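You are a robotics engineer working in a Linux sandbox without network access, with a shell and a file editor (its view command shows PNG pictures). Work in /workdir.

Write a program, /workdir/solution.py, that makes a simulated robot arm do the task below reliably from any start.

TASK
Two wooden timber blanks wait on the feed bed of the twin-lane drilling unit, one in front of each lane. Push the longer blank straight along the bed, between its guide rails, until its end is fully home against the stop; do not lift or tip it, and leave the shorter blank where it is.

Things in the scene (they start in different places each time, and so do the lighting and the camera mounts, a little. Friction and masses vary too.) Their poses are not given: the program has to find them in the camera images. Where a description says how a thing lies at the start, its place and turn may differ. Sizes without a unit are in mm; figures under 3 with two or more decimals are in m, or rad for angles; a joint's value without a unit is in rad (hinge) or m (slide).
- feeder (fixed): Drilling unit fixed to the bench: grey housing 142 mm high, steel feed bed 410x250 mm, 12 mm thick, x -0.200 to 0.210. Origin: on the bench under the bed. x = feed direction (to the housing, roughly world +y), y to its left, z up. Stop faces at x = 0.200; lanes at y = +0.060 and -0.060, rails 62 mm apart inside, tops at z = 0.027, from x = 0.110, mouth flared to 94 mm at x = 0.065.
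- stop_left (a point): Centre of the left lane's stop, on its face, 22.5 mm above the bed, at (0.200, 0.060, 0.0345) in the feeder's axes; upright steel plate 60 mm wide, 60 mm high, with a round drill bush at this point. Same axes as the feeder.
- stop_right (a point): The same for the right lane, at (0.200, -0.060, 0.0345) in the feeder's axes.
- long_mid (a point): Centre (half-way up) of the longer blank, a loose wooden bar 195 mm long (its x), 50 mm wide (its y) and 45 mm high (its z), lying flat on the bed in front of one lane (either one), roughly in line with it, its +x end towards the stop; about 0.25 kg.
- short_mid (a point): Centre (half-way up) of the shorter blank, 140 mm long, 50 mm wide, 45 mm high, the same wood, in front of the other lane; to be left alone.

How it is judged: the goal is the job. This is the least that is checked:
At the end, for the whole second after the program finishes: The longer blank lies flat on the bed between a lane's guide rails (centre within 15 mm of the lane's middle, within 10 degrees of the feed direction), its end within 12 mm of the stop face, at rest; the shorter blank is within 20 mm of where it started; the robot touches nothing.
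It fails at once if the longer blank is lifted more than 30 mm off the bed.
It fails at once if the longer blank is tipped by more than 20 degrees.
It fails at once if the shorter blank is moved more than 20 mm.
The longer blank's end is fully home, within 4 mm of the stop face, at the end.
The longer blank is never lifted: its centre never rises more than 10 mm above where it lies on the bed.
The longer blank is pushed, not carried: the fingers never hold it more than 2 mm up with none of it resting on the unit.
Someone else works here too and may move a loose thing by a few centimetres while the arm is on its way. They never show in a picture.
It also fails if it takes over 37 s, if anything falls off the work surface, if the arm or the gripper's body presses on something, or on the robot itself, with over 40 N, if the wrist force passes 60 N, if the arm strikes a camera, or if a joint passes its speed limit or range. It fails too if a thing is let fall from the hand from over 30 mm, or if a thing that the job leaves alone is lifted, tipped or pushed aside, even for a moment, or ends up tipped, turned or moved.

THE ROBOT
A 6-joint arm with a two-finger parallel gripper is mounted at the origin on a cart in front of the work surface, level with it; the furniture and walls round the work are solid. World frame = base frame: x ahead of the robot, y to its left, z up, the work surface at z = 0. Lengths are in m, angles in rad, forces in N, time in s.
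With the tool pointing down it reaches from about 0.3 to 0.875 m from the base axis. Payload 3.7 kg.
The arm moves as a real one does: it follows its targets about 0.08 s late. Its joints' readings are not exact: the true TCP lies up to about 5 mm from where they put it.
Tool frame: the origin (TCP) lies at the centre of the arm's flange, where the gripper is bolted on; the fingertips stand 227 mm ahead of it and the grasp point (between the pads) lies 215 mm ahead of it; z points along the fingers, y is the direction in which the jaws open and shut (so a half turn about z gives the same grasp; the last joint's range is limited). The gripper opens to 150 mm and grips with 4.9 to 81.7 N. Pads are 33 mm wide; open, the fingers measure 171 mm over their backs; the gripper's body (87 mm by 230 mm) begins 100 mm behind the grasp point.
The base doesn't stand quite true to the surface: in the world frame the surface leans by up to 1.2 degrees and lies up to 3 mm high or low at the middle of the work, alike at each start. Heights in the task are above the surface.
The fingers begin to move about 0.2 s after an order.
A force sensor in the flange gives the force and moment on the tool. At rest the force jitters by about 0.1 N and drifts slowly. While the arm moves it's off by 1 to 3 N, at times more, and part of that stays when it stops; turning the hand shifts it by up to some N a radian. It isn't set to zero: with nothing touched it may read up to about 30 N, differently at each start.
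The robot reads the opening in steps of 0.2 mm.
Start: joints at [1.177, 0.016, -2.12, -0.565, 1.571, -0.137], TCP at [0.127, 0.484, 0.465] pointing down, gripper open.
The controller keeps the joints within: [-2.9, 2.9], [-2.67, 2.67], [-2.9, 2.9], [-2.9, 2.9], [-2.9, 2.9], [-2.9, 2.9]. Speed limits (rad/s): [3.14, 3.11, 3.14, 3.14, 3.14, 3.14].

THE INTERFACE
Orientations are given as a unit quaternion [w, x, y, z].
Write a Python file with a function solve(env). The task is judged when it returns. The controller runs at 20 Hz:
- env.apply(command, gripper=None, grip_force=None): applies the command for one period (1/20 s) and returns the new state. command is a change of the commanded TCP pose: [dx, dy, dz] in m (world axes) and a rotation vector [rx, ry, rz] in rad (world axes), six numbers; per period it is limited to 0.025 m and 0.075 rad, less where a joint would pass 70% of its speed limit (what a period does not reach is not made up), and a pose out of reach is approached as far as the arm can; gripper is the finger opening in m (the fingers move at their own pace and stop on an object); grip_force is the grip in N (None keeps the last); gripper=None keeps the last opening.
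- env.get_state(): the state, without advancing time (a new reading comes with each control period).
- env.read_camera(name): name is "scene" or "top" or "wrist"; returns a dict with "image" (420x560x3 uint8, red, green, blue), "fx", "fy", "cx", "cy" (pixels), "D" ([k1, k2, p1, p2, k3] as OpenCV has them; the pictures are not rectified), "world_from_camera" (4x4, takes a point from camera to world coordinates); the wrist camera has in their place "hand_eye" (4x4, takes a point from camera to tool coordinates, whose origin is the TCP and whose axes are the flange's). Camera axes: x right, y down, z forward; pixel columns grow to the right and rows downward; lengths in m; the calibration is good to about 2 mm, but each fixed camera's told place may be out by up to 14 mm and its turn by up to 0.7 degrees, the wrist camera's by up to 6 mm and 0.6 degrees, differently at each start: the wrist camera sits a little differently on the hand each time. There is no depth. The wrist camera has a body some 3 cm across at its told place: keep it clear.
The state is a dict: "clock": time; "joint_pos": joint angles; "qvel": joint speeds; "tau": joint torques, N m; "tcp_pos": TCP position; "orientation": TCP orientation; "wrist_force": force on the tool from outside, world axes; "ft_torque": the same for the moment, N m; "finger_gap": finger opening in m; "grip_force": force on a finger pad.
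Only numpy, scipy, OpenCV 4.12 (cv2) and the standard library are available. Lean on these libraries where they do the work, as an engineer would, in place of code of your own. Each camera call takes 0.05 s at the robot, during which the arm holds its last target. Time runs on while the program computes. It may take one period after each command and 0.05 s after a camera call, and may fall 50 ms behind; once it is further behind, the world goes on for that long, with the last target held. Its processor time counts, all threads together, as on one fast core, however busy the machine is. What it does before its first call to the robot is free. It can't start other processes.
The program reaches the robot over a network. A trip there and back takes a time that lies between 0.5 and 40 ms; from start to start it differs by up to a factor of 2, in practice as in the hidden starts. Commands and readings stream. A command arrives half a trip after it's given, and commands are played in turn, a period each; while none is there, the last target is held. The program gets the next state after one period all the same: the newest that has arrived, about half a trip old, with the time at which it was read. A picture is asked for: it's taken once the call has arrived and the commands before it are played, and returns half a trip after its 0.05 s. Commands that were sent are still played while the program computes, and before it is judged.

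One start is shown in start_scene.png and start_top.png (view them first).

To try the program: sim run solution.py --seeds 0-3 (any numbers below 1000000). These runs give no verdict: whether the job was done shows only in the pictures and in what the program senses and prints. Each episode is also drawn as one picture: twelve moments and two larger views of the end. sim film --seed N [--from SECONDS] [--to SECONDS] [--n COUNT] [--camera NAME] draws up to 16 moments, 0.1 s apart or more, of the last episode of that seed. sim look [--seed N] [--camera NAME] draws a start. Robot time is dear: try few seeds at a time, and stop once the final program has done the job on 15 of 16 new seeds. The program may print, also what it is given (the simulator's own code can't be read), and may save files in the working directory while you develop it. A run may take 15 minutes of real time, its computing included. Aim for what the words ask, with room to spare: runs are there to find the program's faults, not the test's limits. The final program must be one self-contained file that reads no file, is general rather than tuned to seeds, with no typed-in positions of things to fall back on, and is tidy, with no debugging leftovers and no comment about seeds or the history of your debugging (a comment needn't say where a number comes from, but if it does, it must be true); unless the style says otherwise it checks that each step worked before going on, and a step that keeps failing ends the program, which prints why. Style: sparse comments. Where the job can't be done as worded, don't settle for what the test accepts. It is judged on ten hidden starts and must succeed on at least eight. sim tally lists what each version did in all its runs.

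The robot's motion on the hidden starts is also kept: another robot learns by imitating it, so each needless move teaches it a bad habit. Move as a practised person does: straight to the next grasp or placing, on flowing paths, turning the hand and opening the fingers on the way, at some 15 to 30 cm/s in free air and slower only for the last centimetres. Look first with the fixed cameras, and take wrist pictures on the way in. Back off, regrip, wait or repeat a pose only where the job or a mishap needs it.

View /workdir/start_scene.png

View /workdir/start_top.png

```bash
cd /workdir; ls -la; sim --help; sim run --help; sim look --help; sim film --help; python3 -c "import numpy,scipy,cv2;print(numpy.__version__,scipy.__version__,cv2.__version__)"; nproc
```

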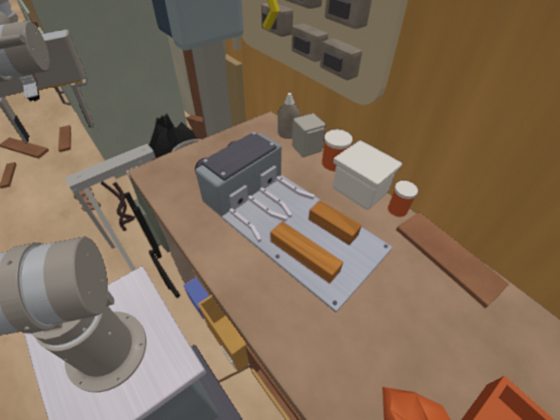

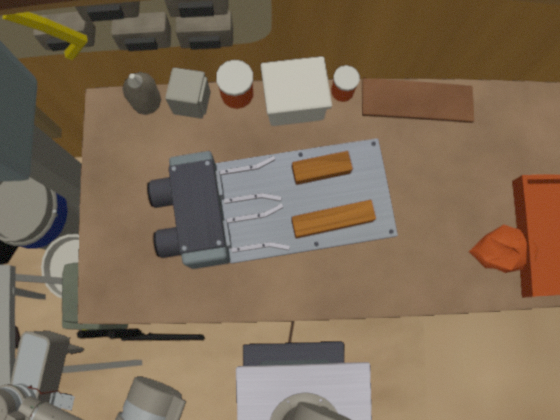

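```text
total 628
drwxr-xr-x  3 agent agent   4096 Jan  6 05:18 .
drwxr-xr-x 23 root  root    4096 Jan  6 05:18 ..
drwxr-xr-x  2 agent agent   4096 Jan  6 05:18 pics
-rw-r--r--  1 agent agent 297146 Jan  1  1970 start_scene.png
-rw-r--r--  1 agent agent 329779 Jan  1  1970 start_top.png
usage: sim [-h] {run,look,film,tally} ...

positional arguments:
  {run,look,film,tally}

options:
  -h, --help            show this help message and exit
usage: sim run [-h] [--seeds SEEDS] [--film] program

positional arguments:
  program

options:
  -h, --help     show this help message and exit
  --seeds SEEDS
  --film
usage: sim look [-h] [--seed SEED] [--camera CAMERA]

options:
  -h, --help       show this help message and exit
  --seed SEED
  --camera CAMERA
usage: sim film [-h] [--seed SEED] [--from START] [--to STOP] [--n N]
                [--camera CAMERA]

options:
  -h, --help       show this help message and exit
  --seed SEED
  --from START
  --to STOP
  --n N
  --camera CAMERA
2.3.5 1.16.1 4.12.0
4
```

```bash
cd /workdir; for s in 1 2 3 4 5 6; do sim look --seed $s --camera top; done; sim look --seed 1 --camera wrist; sim look --seed 1 --camera scene; ls pics
```

```text
picture: /workdir/pics/look_1.png
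picture: /workdir/pics/look_2.png
picture: /workdir/pics/look_3.png
picture: /workdir/pics/look_4.png
picture: /workdir/pics/look_5.png
picture: /workdir/pics/look_6.png
picture: /workdir/pics/look_7.png
picture: /workdir/pics/look_8.png
look_1.png
look_2.png
look_3.png
look_4.png
look_5.png
look_6.png
look_7.png
look_8.png
```

```bash
cd /workdir; python3 -c "
import cv2,numpy as np
im=[cv2.imread(f'pics/look_{i}.png') for i in range(1,9)]
print([i.shape for i in im])
cv2.imwrite('m.png',np.vstack([np.hstack(im[i:i+2]) for i in (0,2,4,6)]))"
```

View /workdir/m.png

```text
[(420, 560, 3), (420, 560, 3), (420, 560, 3), (420, 560, 3), (420, 560, 3), (420, 560, 3), (420, 560, 3), (420, 560, 3)]
```

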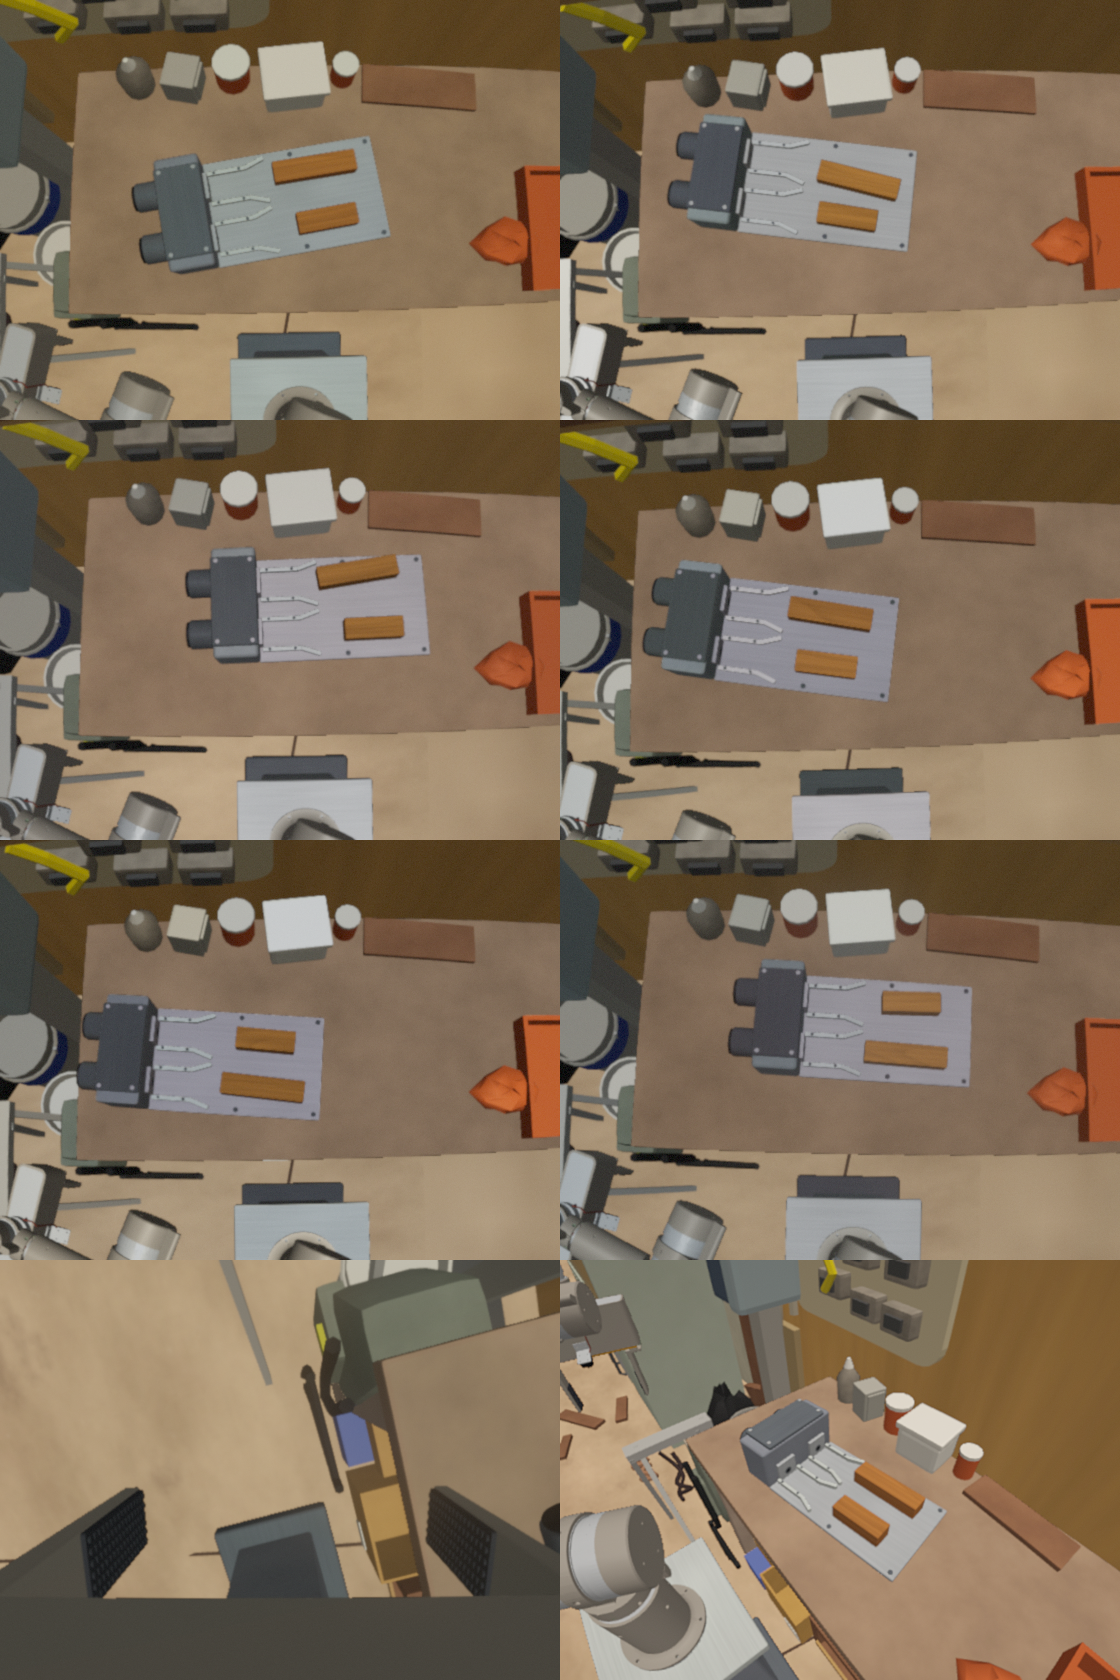

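```bash
cd /workdir; mkdir -p d; cat > probe.py <<'E'
import numpy as np, pickle, time
def solve(env):
    np.set_printoptions(precision=4,suppress=True)
    s=env.get_state(); print(s)
    out={'s':s}
    for n in ('top','scene','wrist'):
        c=env.read_camera(n); out[n]=c
        print(n,{k:v for k,v in c.items() if k!='image'})
    pickle.dump(out,open('/workdir/d/start_%d.pkl'%int(time.time()*1000%1e9),'wb'))
E
sim run probe.py --seeds 3; ls d
```

```text
seed 3: ran (1.47 s)
  peaks (forces smoothed over 0.04 s; joint_speed as a share of its limit): {'wrist_N': 0.02, 'joint_speed': 0.0}
  printed:
    {'clock': 0.0, 'joint_pos': array([ 1.1772,  0.0162, -2.1205, -0.5643,  1.5708, -0.1368]), 'qvel': array([-0.0009, -0.001 ,  0.0004,  0.0012, -0.0002, -0.0014]), 'tau': array([  0.2091, -21.417 ,  16.6526,  -4.7445,   0.013 ,  -0.0038]), 'tcp_pos': array([0.1269, 0.4834, 0.4648]), 'orientation': array([ 0.0004,  0.7918,  0.6107, -0.0007]), 'wrist_force': array([2.1049, 0.2996, 0.7982]), 'ft_torque': array([-0.0011, -0.0282, -0.0062]), 'grip_force': 0.0, 'finger_gap': 0.149919}
    top {'fx': 575.3904707128373, 'fy': 575.3904707128373, 'cx': 273.57615865150194, 'cy': 211.36624839059675, 'D': array([-0.2352,  0.    ,  0.    ,  0.    ,  0.    ]), 'world_from_camera': array([[-0.012 , -0.9859,  0.1667,  0.2733],
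           [-0.9999,  0.0138,  0.0095,  0.0428],
           [-0.0117, -0.1666, -0.986 ,  1.3675],
           [ 0.    ,  0.    ,  0.    ,  1.    ]])}
    scene {'fx': 316.49201204819576, 'fy': 316.49201204819576, 'cx': 278.9646857939189, 'cy': 212.3039113735275, 'D': array([-0.0726,  0.    ,  0.    ,  0.    ,  0.    ]), 'world_from_camera': array([[ 0.8057, -0.4133,  0.4244,  0.1356],
           [-0.5918, -0.5924,  0.5467, -0.3898],
           [ 0.0254, -0.6916, -0.7218,  0.6679],
           [ 0.    ,  0.    ,  0.    ,  1.    ]])}
    wrist {'fx': 403.6305027595779, 'fy': 403.6305027595779, 'cx': 282.64197242737663, 'cy': 207.20306942383164, 'D': array([-0.0365,  0.    ,  0.    ,  0.    ,  0.    ]), 'hand_eye': array([[ 0.0011, -0.9775, -0.2109,  0.0694],
           [ 1.    ,  0.0009,  0.0012, -0.0059],
           [-0.001 , -0.2109,  0.9775,  0.0199],
           [ 0.    ,  0.    ,  0.    ,  1.    ]])}
1 run
start_212780694.pkl
```

```bash
cd /workdir; cat > t1.py <<'E'
import cv2,numpy as np,pickle,glob
d=pickle.load(open(glob.glob('d/start*')[0],'rb'))
c=d['top']; im=c['image']
a=cv2.resize(im[110:270,170:450,::-1],None,fx=4,fy=4,interpolation=cv2.INTER_CUBIC)
f=im.astype(np.float32)+1
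ch=(f[...,0]-f[...,2])/(f[...,0]+f[...,2])
b=cv2.resize(np.clip((ch+.2)*255,0,255).astype(np.uint8),None,fx=2,fy=2)
cv2.imwrite('m.png',np.vstack([a,cv2.cvtColor(b,cv2.COLOR_GRAY2BGR)]))
for i in range(1,7):
    im=cv2.imread(f'pics/look_{i}.png')[...,::-1]; f=im.astype(np.float32)+1
    ch=(f[...,0]-f[...,2])/(f[...,0]+f[...,2])
    print(np.histogram(ch[110:290,90:450],np.arange(-.2,.95,.05))[0])
E
python3 t1.py
```

View /workdir/m.png

```text
[    0     0  1948 17462  1786   402   393   481 38855   328    64    64
    69   387  2223   315    16     7     0     0     0     0]
[    0     1  3699 12270  4350   658   441 18131 22070   109   103    55
    88  1751  1023    38     8     3     2     0     0     0]
[    0     2   729 11172  8354   527   461 22848 17512   105   152    99
   241  2185   397    11     3     0     1     1     0     0]
[    0     0  1585 18625  1787  1098   632 21321 15502   211   906   143
   330  2409   242     8     1     0     0     0     0     0]
[    0     2  3787 15560  1053   997   502 37935  1250   294   510    76
   134  1785   872    36     7     0     0     0     0     0]
[    0     0   308 18556  1500   551   572 32377  7594   334   447  2334
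   227     0     0     0     0     0     0     0     0     0]
```

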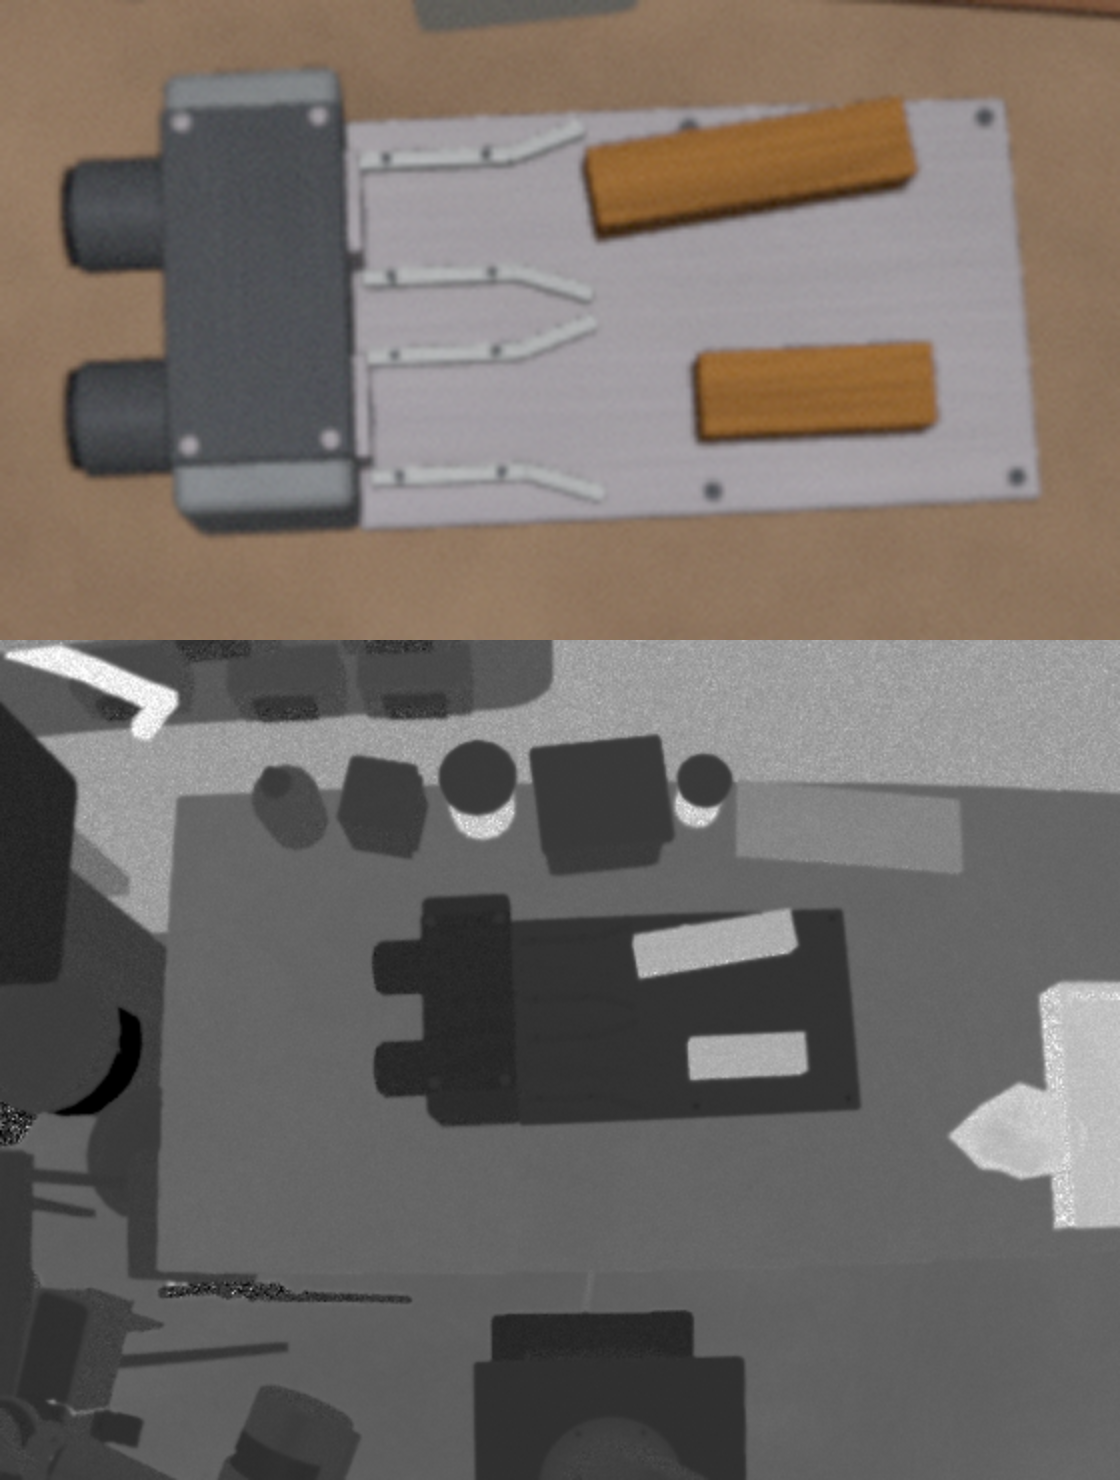

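```bash
cd /workdir; cat > vis.py <<'E'
import cv2
import numpy as np
from scipy.optimize import least_squares
from scipy.spatial.transform import Rotation

BED_LO, BED_HI = np.array([-0.2, -0.125, 0.0]), np.array([0.21, 0.125, 0.012])
BED_Z = 0.012
LONG, SHORT, WIDTH, HEIGHT = 0.195, 0.140, 0.050, 0.045

def frame(x, y, yaw, z=0.0):
    c, s = np.cos(yaw), np.sin(yaw)
    return np.array([[c, -s, 0, x], [s, c, 0, y], [0, 0, 1, z], [0, 0, 0, 1.0]])

def carry(pose, pts):
    return pts @ pose[:3, :3].T + pose[:3, 3]

class View:
    def __init__(self, shot, pose):
        self.shot=shot
        rgb = cv2.GaussianBlur(shot["image"].astype(np.float32), (0, 0), 0.7) + 1
        self.warmth = (rgb[..., 0] - rgb[..., 2]) / (rgb[..., 0] + rgb[..., 2])
        self.pose = pose
        self.inv=np.linalg.inv(pose)
        self.K=np.array([[shot['fx'],0,shot['cx']],[0,shot['fy'],shot['cy']],[0,0,1]]); self.D=shot['D']
    def project(self, pts):
        return cv2.projectPoints(carry(self.inv,pts),np.zeros(3),np.zeros(3),self.K,self.D)[0][:,0]
    def plan(self, pose, xs, ys, z):
        g=np.stack(np.broadcast_arrays(xs[None,:],ys[:,None],z),-1)
        uv=self.project(carry(pose,g.reshape(-1,3))).reshape(len(ys),len(xs),2).astype(np.float32)
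        return cv2.remap(self.warmth,uv,None,cv2.INTER_LINEAR,borderValue=0.2)

def find_feeder(v):
    st=0.005
    xs,ys=np.arange(0.15,0.95,st),np.arange(-0.55,0.6,st)
    w=v.plan(np.eye(4),xs,ys,BED_Z)
    m=np.where(w<0.1,1,np.where(w>0.35,0.5,-1)).astype(np.float32)
    g=np.arange(-55,56)*st
    gx,gy=np.meshgrid(g,g)
    best=(-1,)
    for yaw in np.radians(np.arange(55,126,2.5)):
        x=gx*np.cos(yaw)+gy*np.sin(yaw); y=-gx*np.sin(yaw)+gy*np.cos(yaw)
        d=np.maximum(-0.2-x,abs(y)-0.125)
        t=(np.where(abs(d)<0.025,-np.sign(d),0)*(x<0.19)).astype(np.float32)
        _,s,_,(i,j)=cv2.minMaxLoc(cv2.matchTemplate(m,t/np.abs(t).sum(),cv2.TM_CCORR))
        best=max(best,(s,xs[i+55],ys[j+55],yaw))
    return best
def find_blanks(v,F):
    st=0.003
    xs,ys=np.arange(-0.27,0.21,st),np.arange(-0.17,0.17,st)
    w=v.plan(F,xs,ys,BED_Z+HEIGHT*.7)
    out=[]
    for c in cv2.findContours((w>0.33).astype(np.uint8),cv2.RETR_EXTERNAL,cv2.CHAIN_APPROX_NONE)[0]:
        if cv2.contourArea(c)*st*st<0.004: continue
        (i,j),(a,b),ang=cv2.minAreaRect(c)
        if a<b: a,b,ang=b,a,ang+90
        out.append((a*st,b*st,xs[0]+i*st,ys[0]+j*st,np.radians((ang+90)%180-90)))
    return sorted(out)[::-1]
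if __name__=='__main__':
    import pickle,glob,time
    np.set_printoptions(precision=3,suppress=True)
    c=pickle.load(open(glob.glob('d/start*')[0],'rb'))['top']
    for i in range(1,7):
        c['image']=cv2.imread(f'pics/look_{i}.png')[...,::-1]
        t=time.time();v=View(c,c['world_from_camera']); b=find_feeder(v)
        print(np.array(b),np.array(find_blanks(v,frame(*b[1:]))),time.time()-t)
E
python3 vis.py
cat > probe.py <<'E'
import sys; sys.path.insert(0,'/workdir')
E
sed '/^if __name__/,$d' vis.py > probe.py; cat >> probe.py <<'E'
import pickle,time
def solve(env):
    np.set_printoptions(precision=3,suppress=True)
    log=[]
    s=env.get_state()
    c=env.read_camera('top'); log.append(('top',s,c))
    v=View(c,c['world_from_camera']); b=find_feeder(v); F=frame(*b[1:]); bl=find_blanks(v,F)
    print(np.array(b),np.array(bl))
    L=F@frame(*bl[0][2:])
    s=env.get_state()
    p=s['tcp_pos'].copy(); R=Rotation.from_quat(s['orientation'],scalar_first=True)
    def go(tip,tilt,n,grip):
        nonlocal p,R,s
        R1=Rotation.from_matrix(F[:3,:3])*Rotation.from_euler('y',-tilt)*Rotation.from_euler('x',np.pi)
        p1=tip-R1.apply([0,0,.227]); dp=(p1-p)/n; dr=(R1*R.inv()).as_rotvec()/n
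        for k in range(n): s=env.apply(np.r_[dp,dr],grip)
        p,R=p1,R1
        for k in range(6): s=env.apply(np.zeros(6))
        for nme in ('wrist','scene','top'): log.append((nme,s,env.read_camera(nme)))
        print(s['clock'],s['tcp_pos']-p,s['joint_pos'],s['wrist_force'],s['finger_gap'])
    go(carry(L,np.array([0.15,0,.24])),0,36,.02)
    go(carry(L,np.array([-0.03,0,.22])),0,16,.02)
    go(carry(L,np.array([-0.14,0,.16])),0.2,14,.02)
    go(carry(L,np.array([-0.16,0,.09])),0.35,12,.02)
    go(carry(L,np.array([-0.16,0,.045])),0.35,10,.02)
    go(carry(L,np.array([-0.16,0,.045])),0,10,.02)
    pickle.dump(log,open('/workdir/d/fly_%d.pkl'%int(time.time()%1e6),'wb'))
E
sim run probe.py --seeds 3; ls d pics
```

```text
[ 0.881  0.53  -0.005  1.745] [[ 0.196  0.053 -0.049 -0.067 -0.024]
 [ 0.138  0.045 -0.054  0.059  0.   ]] 0.0686490535736084
[0.961 0.555 0.065 1.44 ] [[ 0.191  0.052 -0.065 -0.025 -0.133]
 [ 0.136  0.049 -0.049  0.064 -0.048]] 0.06564950942993164
[ 0.88   0.56  -0.115  1.571] [[ 0.195  0.054 -0.031 -0.081  0.162]
 [ 0.138  0.049 -0.064  0.057  0.033]] 0.05945563316345215
[0.908 0.485 0.11  1.44 ] [[ 0.194  0.051 -0.039 -0.061 -0.045]
 [ 0.135  0.048 -0.044  0.058  0.   ]] 0.05920600891113281
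[0.95  0.475 0.14  1.484] [[ 0.19   0.047 -0.062  0.056 -0.043]
 [ 0.132  0.048 -0.06  -0.056  0.   ]] 0.06046557426452637
[ 0.903  0.555 -0.08   1.484] [[ 0.186  0.042 -0.039  0.064  0.   ]
 [ 0.132  0.045 -0.045 -0.064  0.   ]] 0.06346559524536133
seed 3: ran (9.13 s)
  peaks (forces smoothed over 0.04 s; joint_speed as a share of its limit): {'wrist_N': 3.86, 'joint_speed': 0.33}
  printed:
    [ 0.88   0.56  -0.115  1.571] [[ 0.195  0.054 -0.031 -0.081  0.162]
     [ 0.138  0.049 -0.064  0.057  0.033]]
    2.1583 [-0.001  0.    -0.   ] [-0.107  0.277 -1.796 -0.501  1.572 -1.678] [ 1.324 -0.187 -0.224] 0.020000999999999998
    3.4417 [ 0. -0.  0.] [-0.368  0.415 -1.66  -0.503  1.572 -1.938] [ 1.092 -0.187  0.24 ] 0.020000999999999998
    4.6167 [-0.    -0.001 -0.   ] [-0.565  0.629 -1.442 -0.39   1.741 -2.144] [1.743 0.279 0.478] 0.020000999999999998
    5.6917 [-0.    -0.001 -0.   ] [-0.628  0.777 -1.364 -0.357  1.854 -2.228] [2.104 0.08  0.532] 0.020000999999999998
    6.6667 [-0.     0.    -0.001] [-0.627  0.841 -1.398 -0.454  1.854 -2.228] [2.043 0.413 1.436] 0.020000999999999998
    7.65 [0.    0.001 0.001] [-0.52   0.798 -1.606 -0.833  1.573 -2.092] [ 2.135 -0.314  0.143] 0.020000999999999998
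seed 3 drawn, picture: /workdir/pics/film_2_3.png
1 run
d:
fly_212913.pkl
start_212780694.pkl

pics:
film_2_3.png
look_1.png
look_2.png
look_3.png
look_4.png
look_5.png
look_6.png
look_7.png
look_8.png
```

```bash
cd /workdir; cat > t2.py <<'E'
import cv2,numpy as np,pickle,glob
log=pickle.load(open(sorted(glob.glob('d/fly*'))[-1],'rb'))
im=[c['image'][...,::-1] for n,s,c in log if n=='wrist']
cv2.imwrite('m.png',np.vstack([np.hstack(im[i:i+2]) for i in (0,2,4)]))
E
python3 t2.py
```

View /workdir/m.png

View /workdir/pics/film_2_3.png

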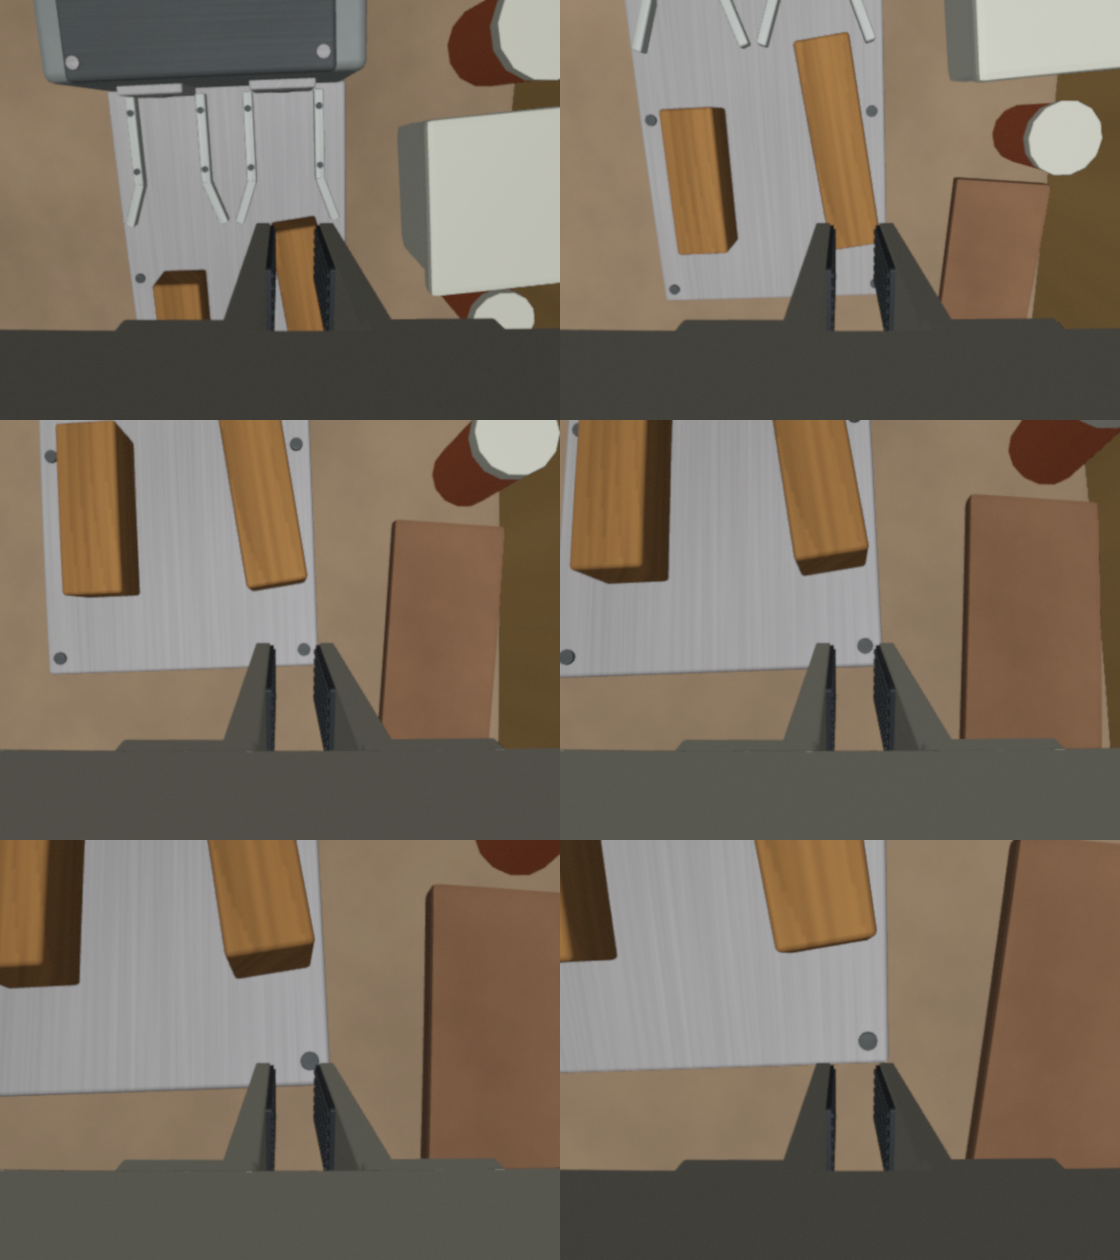

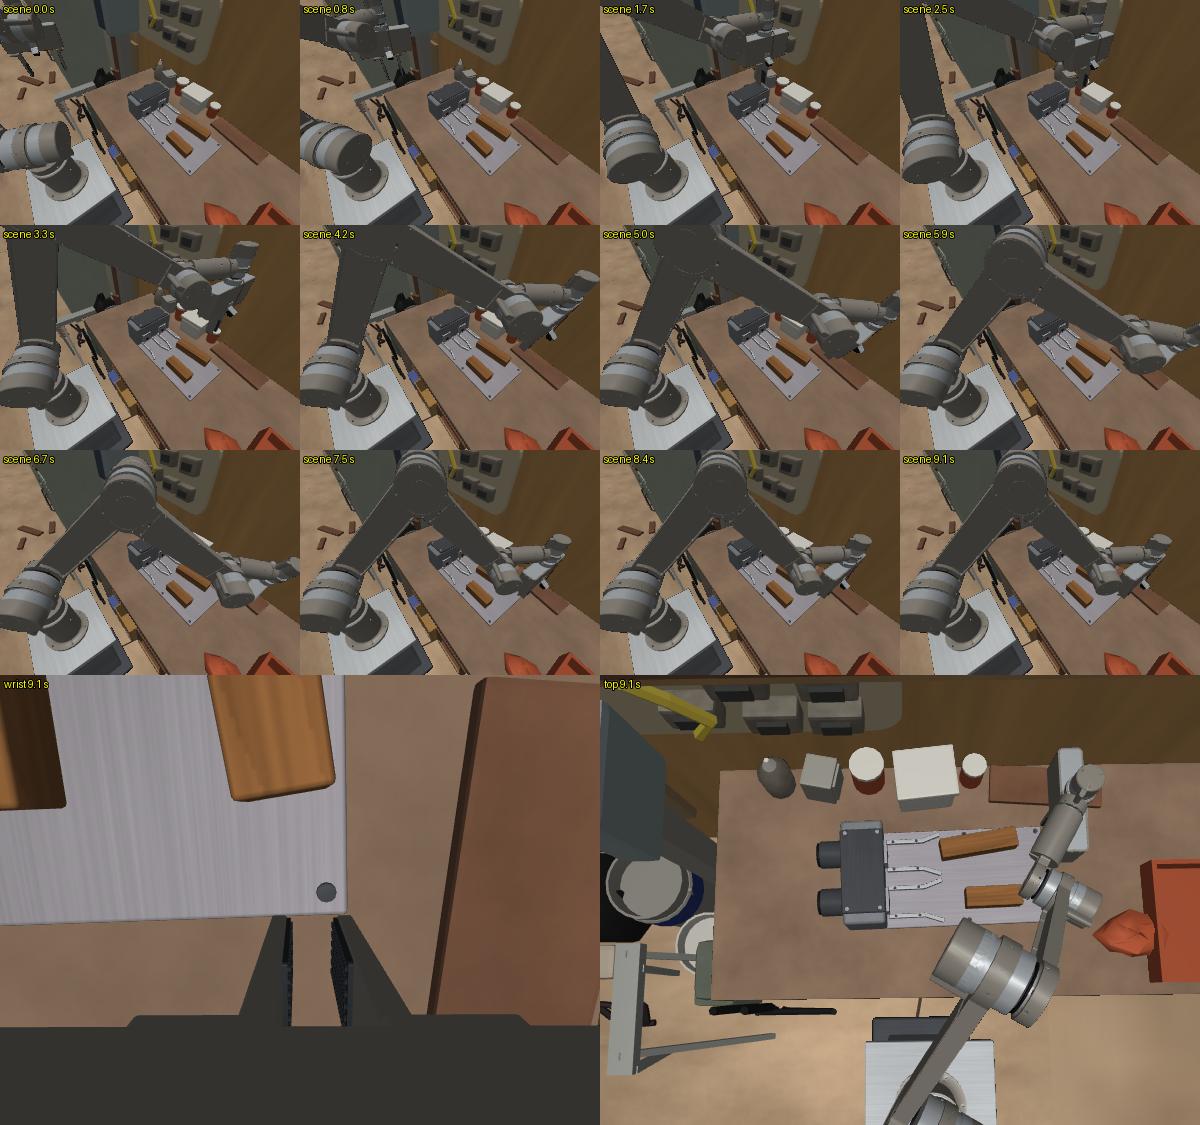

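```bash
cd /workdir; for s in $(seq 7 40); do f=$(sim look --seed $s --camera top | awk '{print $2}'); cp $f d/top_$s.png; done; for i in 1 2 3 4 5 6; do cp pics/look_$i.png d/top_$i.png; done
cat > t3.py <<'E'
from vis import *
import pickle,glob
np.set_printoptions(precision=3,suppress=True,linewidth=200)
c=pickle.load(open(glob.glob('d/start*')[0],'rb'))['top']
for i in range(1,41):
    c['image']=cv2.imread(f'd/top_{i}.png')[...,::-1]
    v=View(c,c['world_from_camera']); b=find_feeder(v); bl=find_blanks(v,frame(*b[1:]))
    L,S=bl[:2]; ln=np.sign(L[3])*.06
    print(i,np.array(b),len(bl),'L len %.0f nose x %.0f off %.0f mid off %.0f yaw %.1f'%(L[0]*1e3,L[2]*1e3+97,(L[3]+.0975*L[4]-ln)*1e3*np.sign(ln),(L[3]-ln)*1e3*np.sign(ln),np.degrees(L[4])*np.sign(ln)),np.array(S))
E
python3 t3.py
```

```text
1 [ 0.881  0.53  -0.005  1.745] 2 L len 196 nose x 48 off 9 mid off 7 yaw 1.4 [ 0.138  0.045 -0.054  0.059  0.   ]
2 [0.961 0.555 0.065 1.44 ] 2 L len 191 nose x 32 off -22 mid off -35 yaw 7.6 [ 0.136  0.049 -0.049  0.064 -0.048]
3 [ 0.88   0.56  -0.115  1.571] 2 L len 195 nose x 66 off 5 mid off 21 yaw -9.3 [ 0.138  0.049 -0.064  0.057  0.033]
4 [0.908 0.485 0.11  1.44 ] 2 L len 194 nose x 58 off 5 mid off 1 yaw 2.6 [ 0.135  0.048 -0.044  0.058  0.   ]
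5 [0.95  0.475 0.14  1.484] 2 L len 190 nose x 35 off -8 mid off -4 yaw -2.5 [ 0.132  0.048 -0.06  -0.056  0.   ]
6 [ 0.903  0.555 -0.08   1.484] 2 L len 186 nose x 58 off 4 mid off 4 yaw 0.0 [ 0.132  0.045 -0.045 -0.064  0.   ]
7 [0.875 0.46  0.11  1.484] 2 L len 195 nose x 57 off -4 mid off -1 yaw -1.5 [ 0.139  0.048 -0.051  0.069 -0.036]
8 [0.933 0.49  0.03  1.702] 2 L len 190 nose x 56 off -6 mid off -3 yaw -1.9 [ 0.135  0.051 -0.061 -0.06  -0.045]
9 [ 0.941  0.49  -0.01   1.658] 2 L len 191 nose x 58 off 12 mid off -3 yaw 8.9 [ 0.136  0.051 -0.061 -0.06  -0.062]
10 [0.932 0.46  0.055 1.44 ] 2 L len 188 nose x 43 off -11 mid off -6 yaw -3.2 [ 0.132  0.042 -0.054  0.055  0.   ]
11 [ 0.901  0.475 -0.07   1.396] 2 L len 195 nose x 12 off -23 mid off -11 yaw -7.3 [ 0.135  0.051 -0.041 -0.061  0.   ]
12 [0.935 0.5   0.075 1.396] 2 L len 187 nose x 58 off 0 mid off -3 yaw 1.7 [ 0.132  0.048 -0.054  0.055  0.   ]
13 [0.838 0.535 0.05  1.484] 2 L len 192 nose x 48 off 17 mid off 10 yaw 3.8 [ 0.136  0.047 -0.058  0.068  0.053]
14 [ 0.879  0.525 -0.105  1.702] 2 L len 196 nose x 36 off 21 mid off 24 yaw -1.6 [ 0.141  0.054 -0.05  -0.059 -0.048]
15 [ 0.88   0.55  -0.02   1.396] 2 L len 192 nose x 49 off -7 mid off -7 yaw 0.0 [ 0.134  0.047 -0.051 -0.059  0.037]
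16 [ 0.894  0.505 -0.085  1.527] 2 L len 190 nose x 29 off 19 mid off 5 yaw 8.1 [ 0.135  0.045 -0.044  0.053  0.   ]
17 [ 0.872  0.545 -0.07   1.571] 2 L len 194 nose x 47 off 5 mid off -6 yaw 6.5 [ 0.135  0.048 -0.044 -0.062  0.   ]
18 [0.915 0.55  0.055 1.44 ] 2 L len 190 nose x 30 off -38 mid off -36 yaw -1.2 [ 0.132  0.051 -0.054 -0.061  0.   ]
19 [0.919 0.545 0.06  1.44 ] 2 L len 189 nose x 45 off -8 mid off 4 yaw -7.1 [ 0.132  0.051 -0.057 -0.052  0.   ]
Traceback (most recent call last):
  File "/workdir/t3.py", line 8, in <module>
    L,S=bl[:2]; ln=np.sign(L[3])*.06
    ^^^
ValueError: not enough values to unpack (expected 2, got 0)
```

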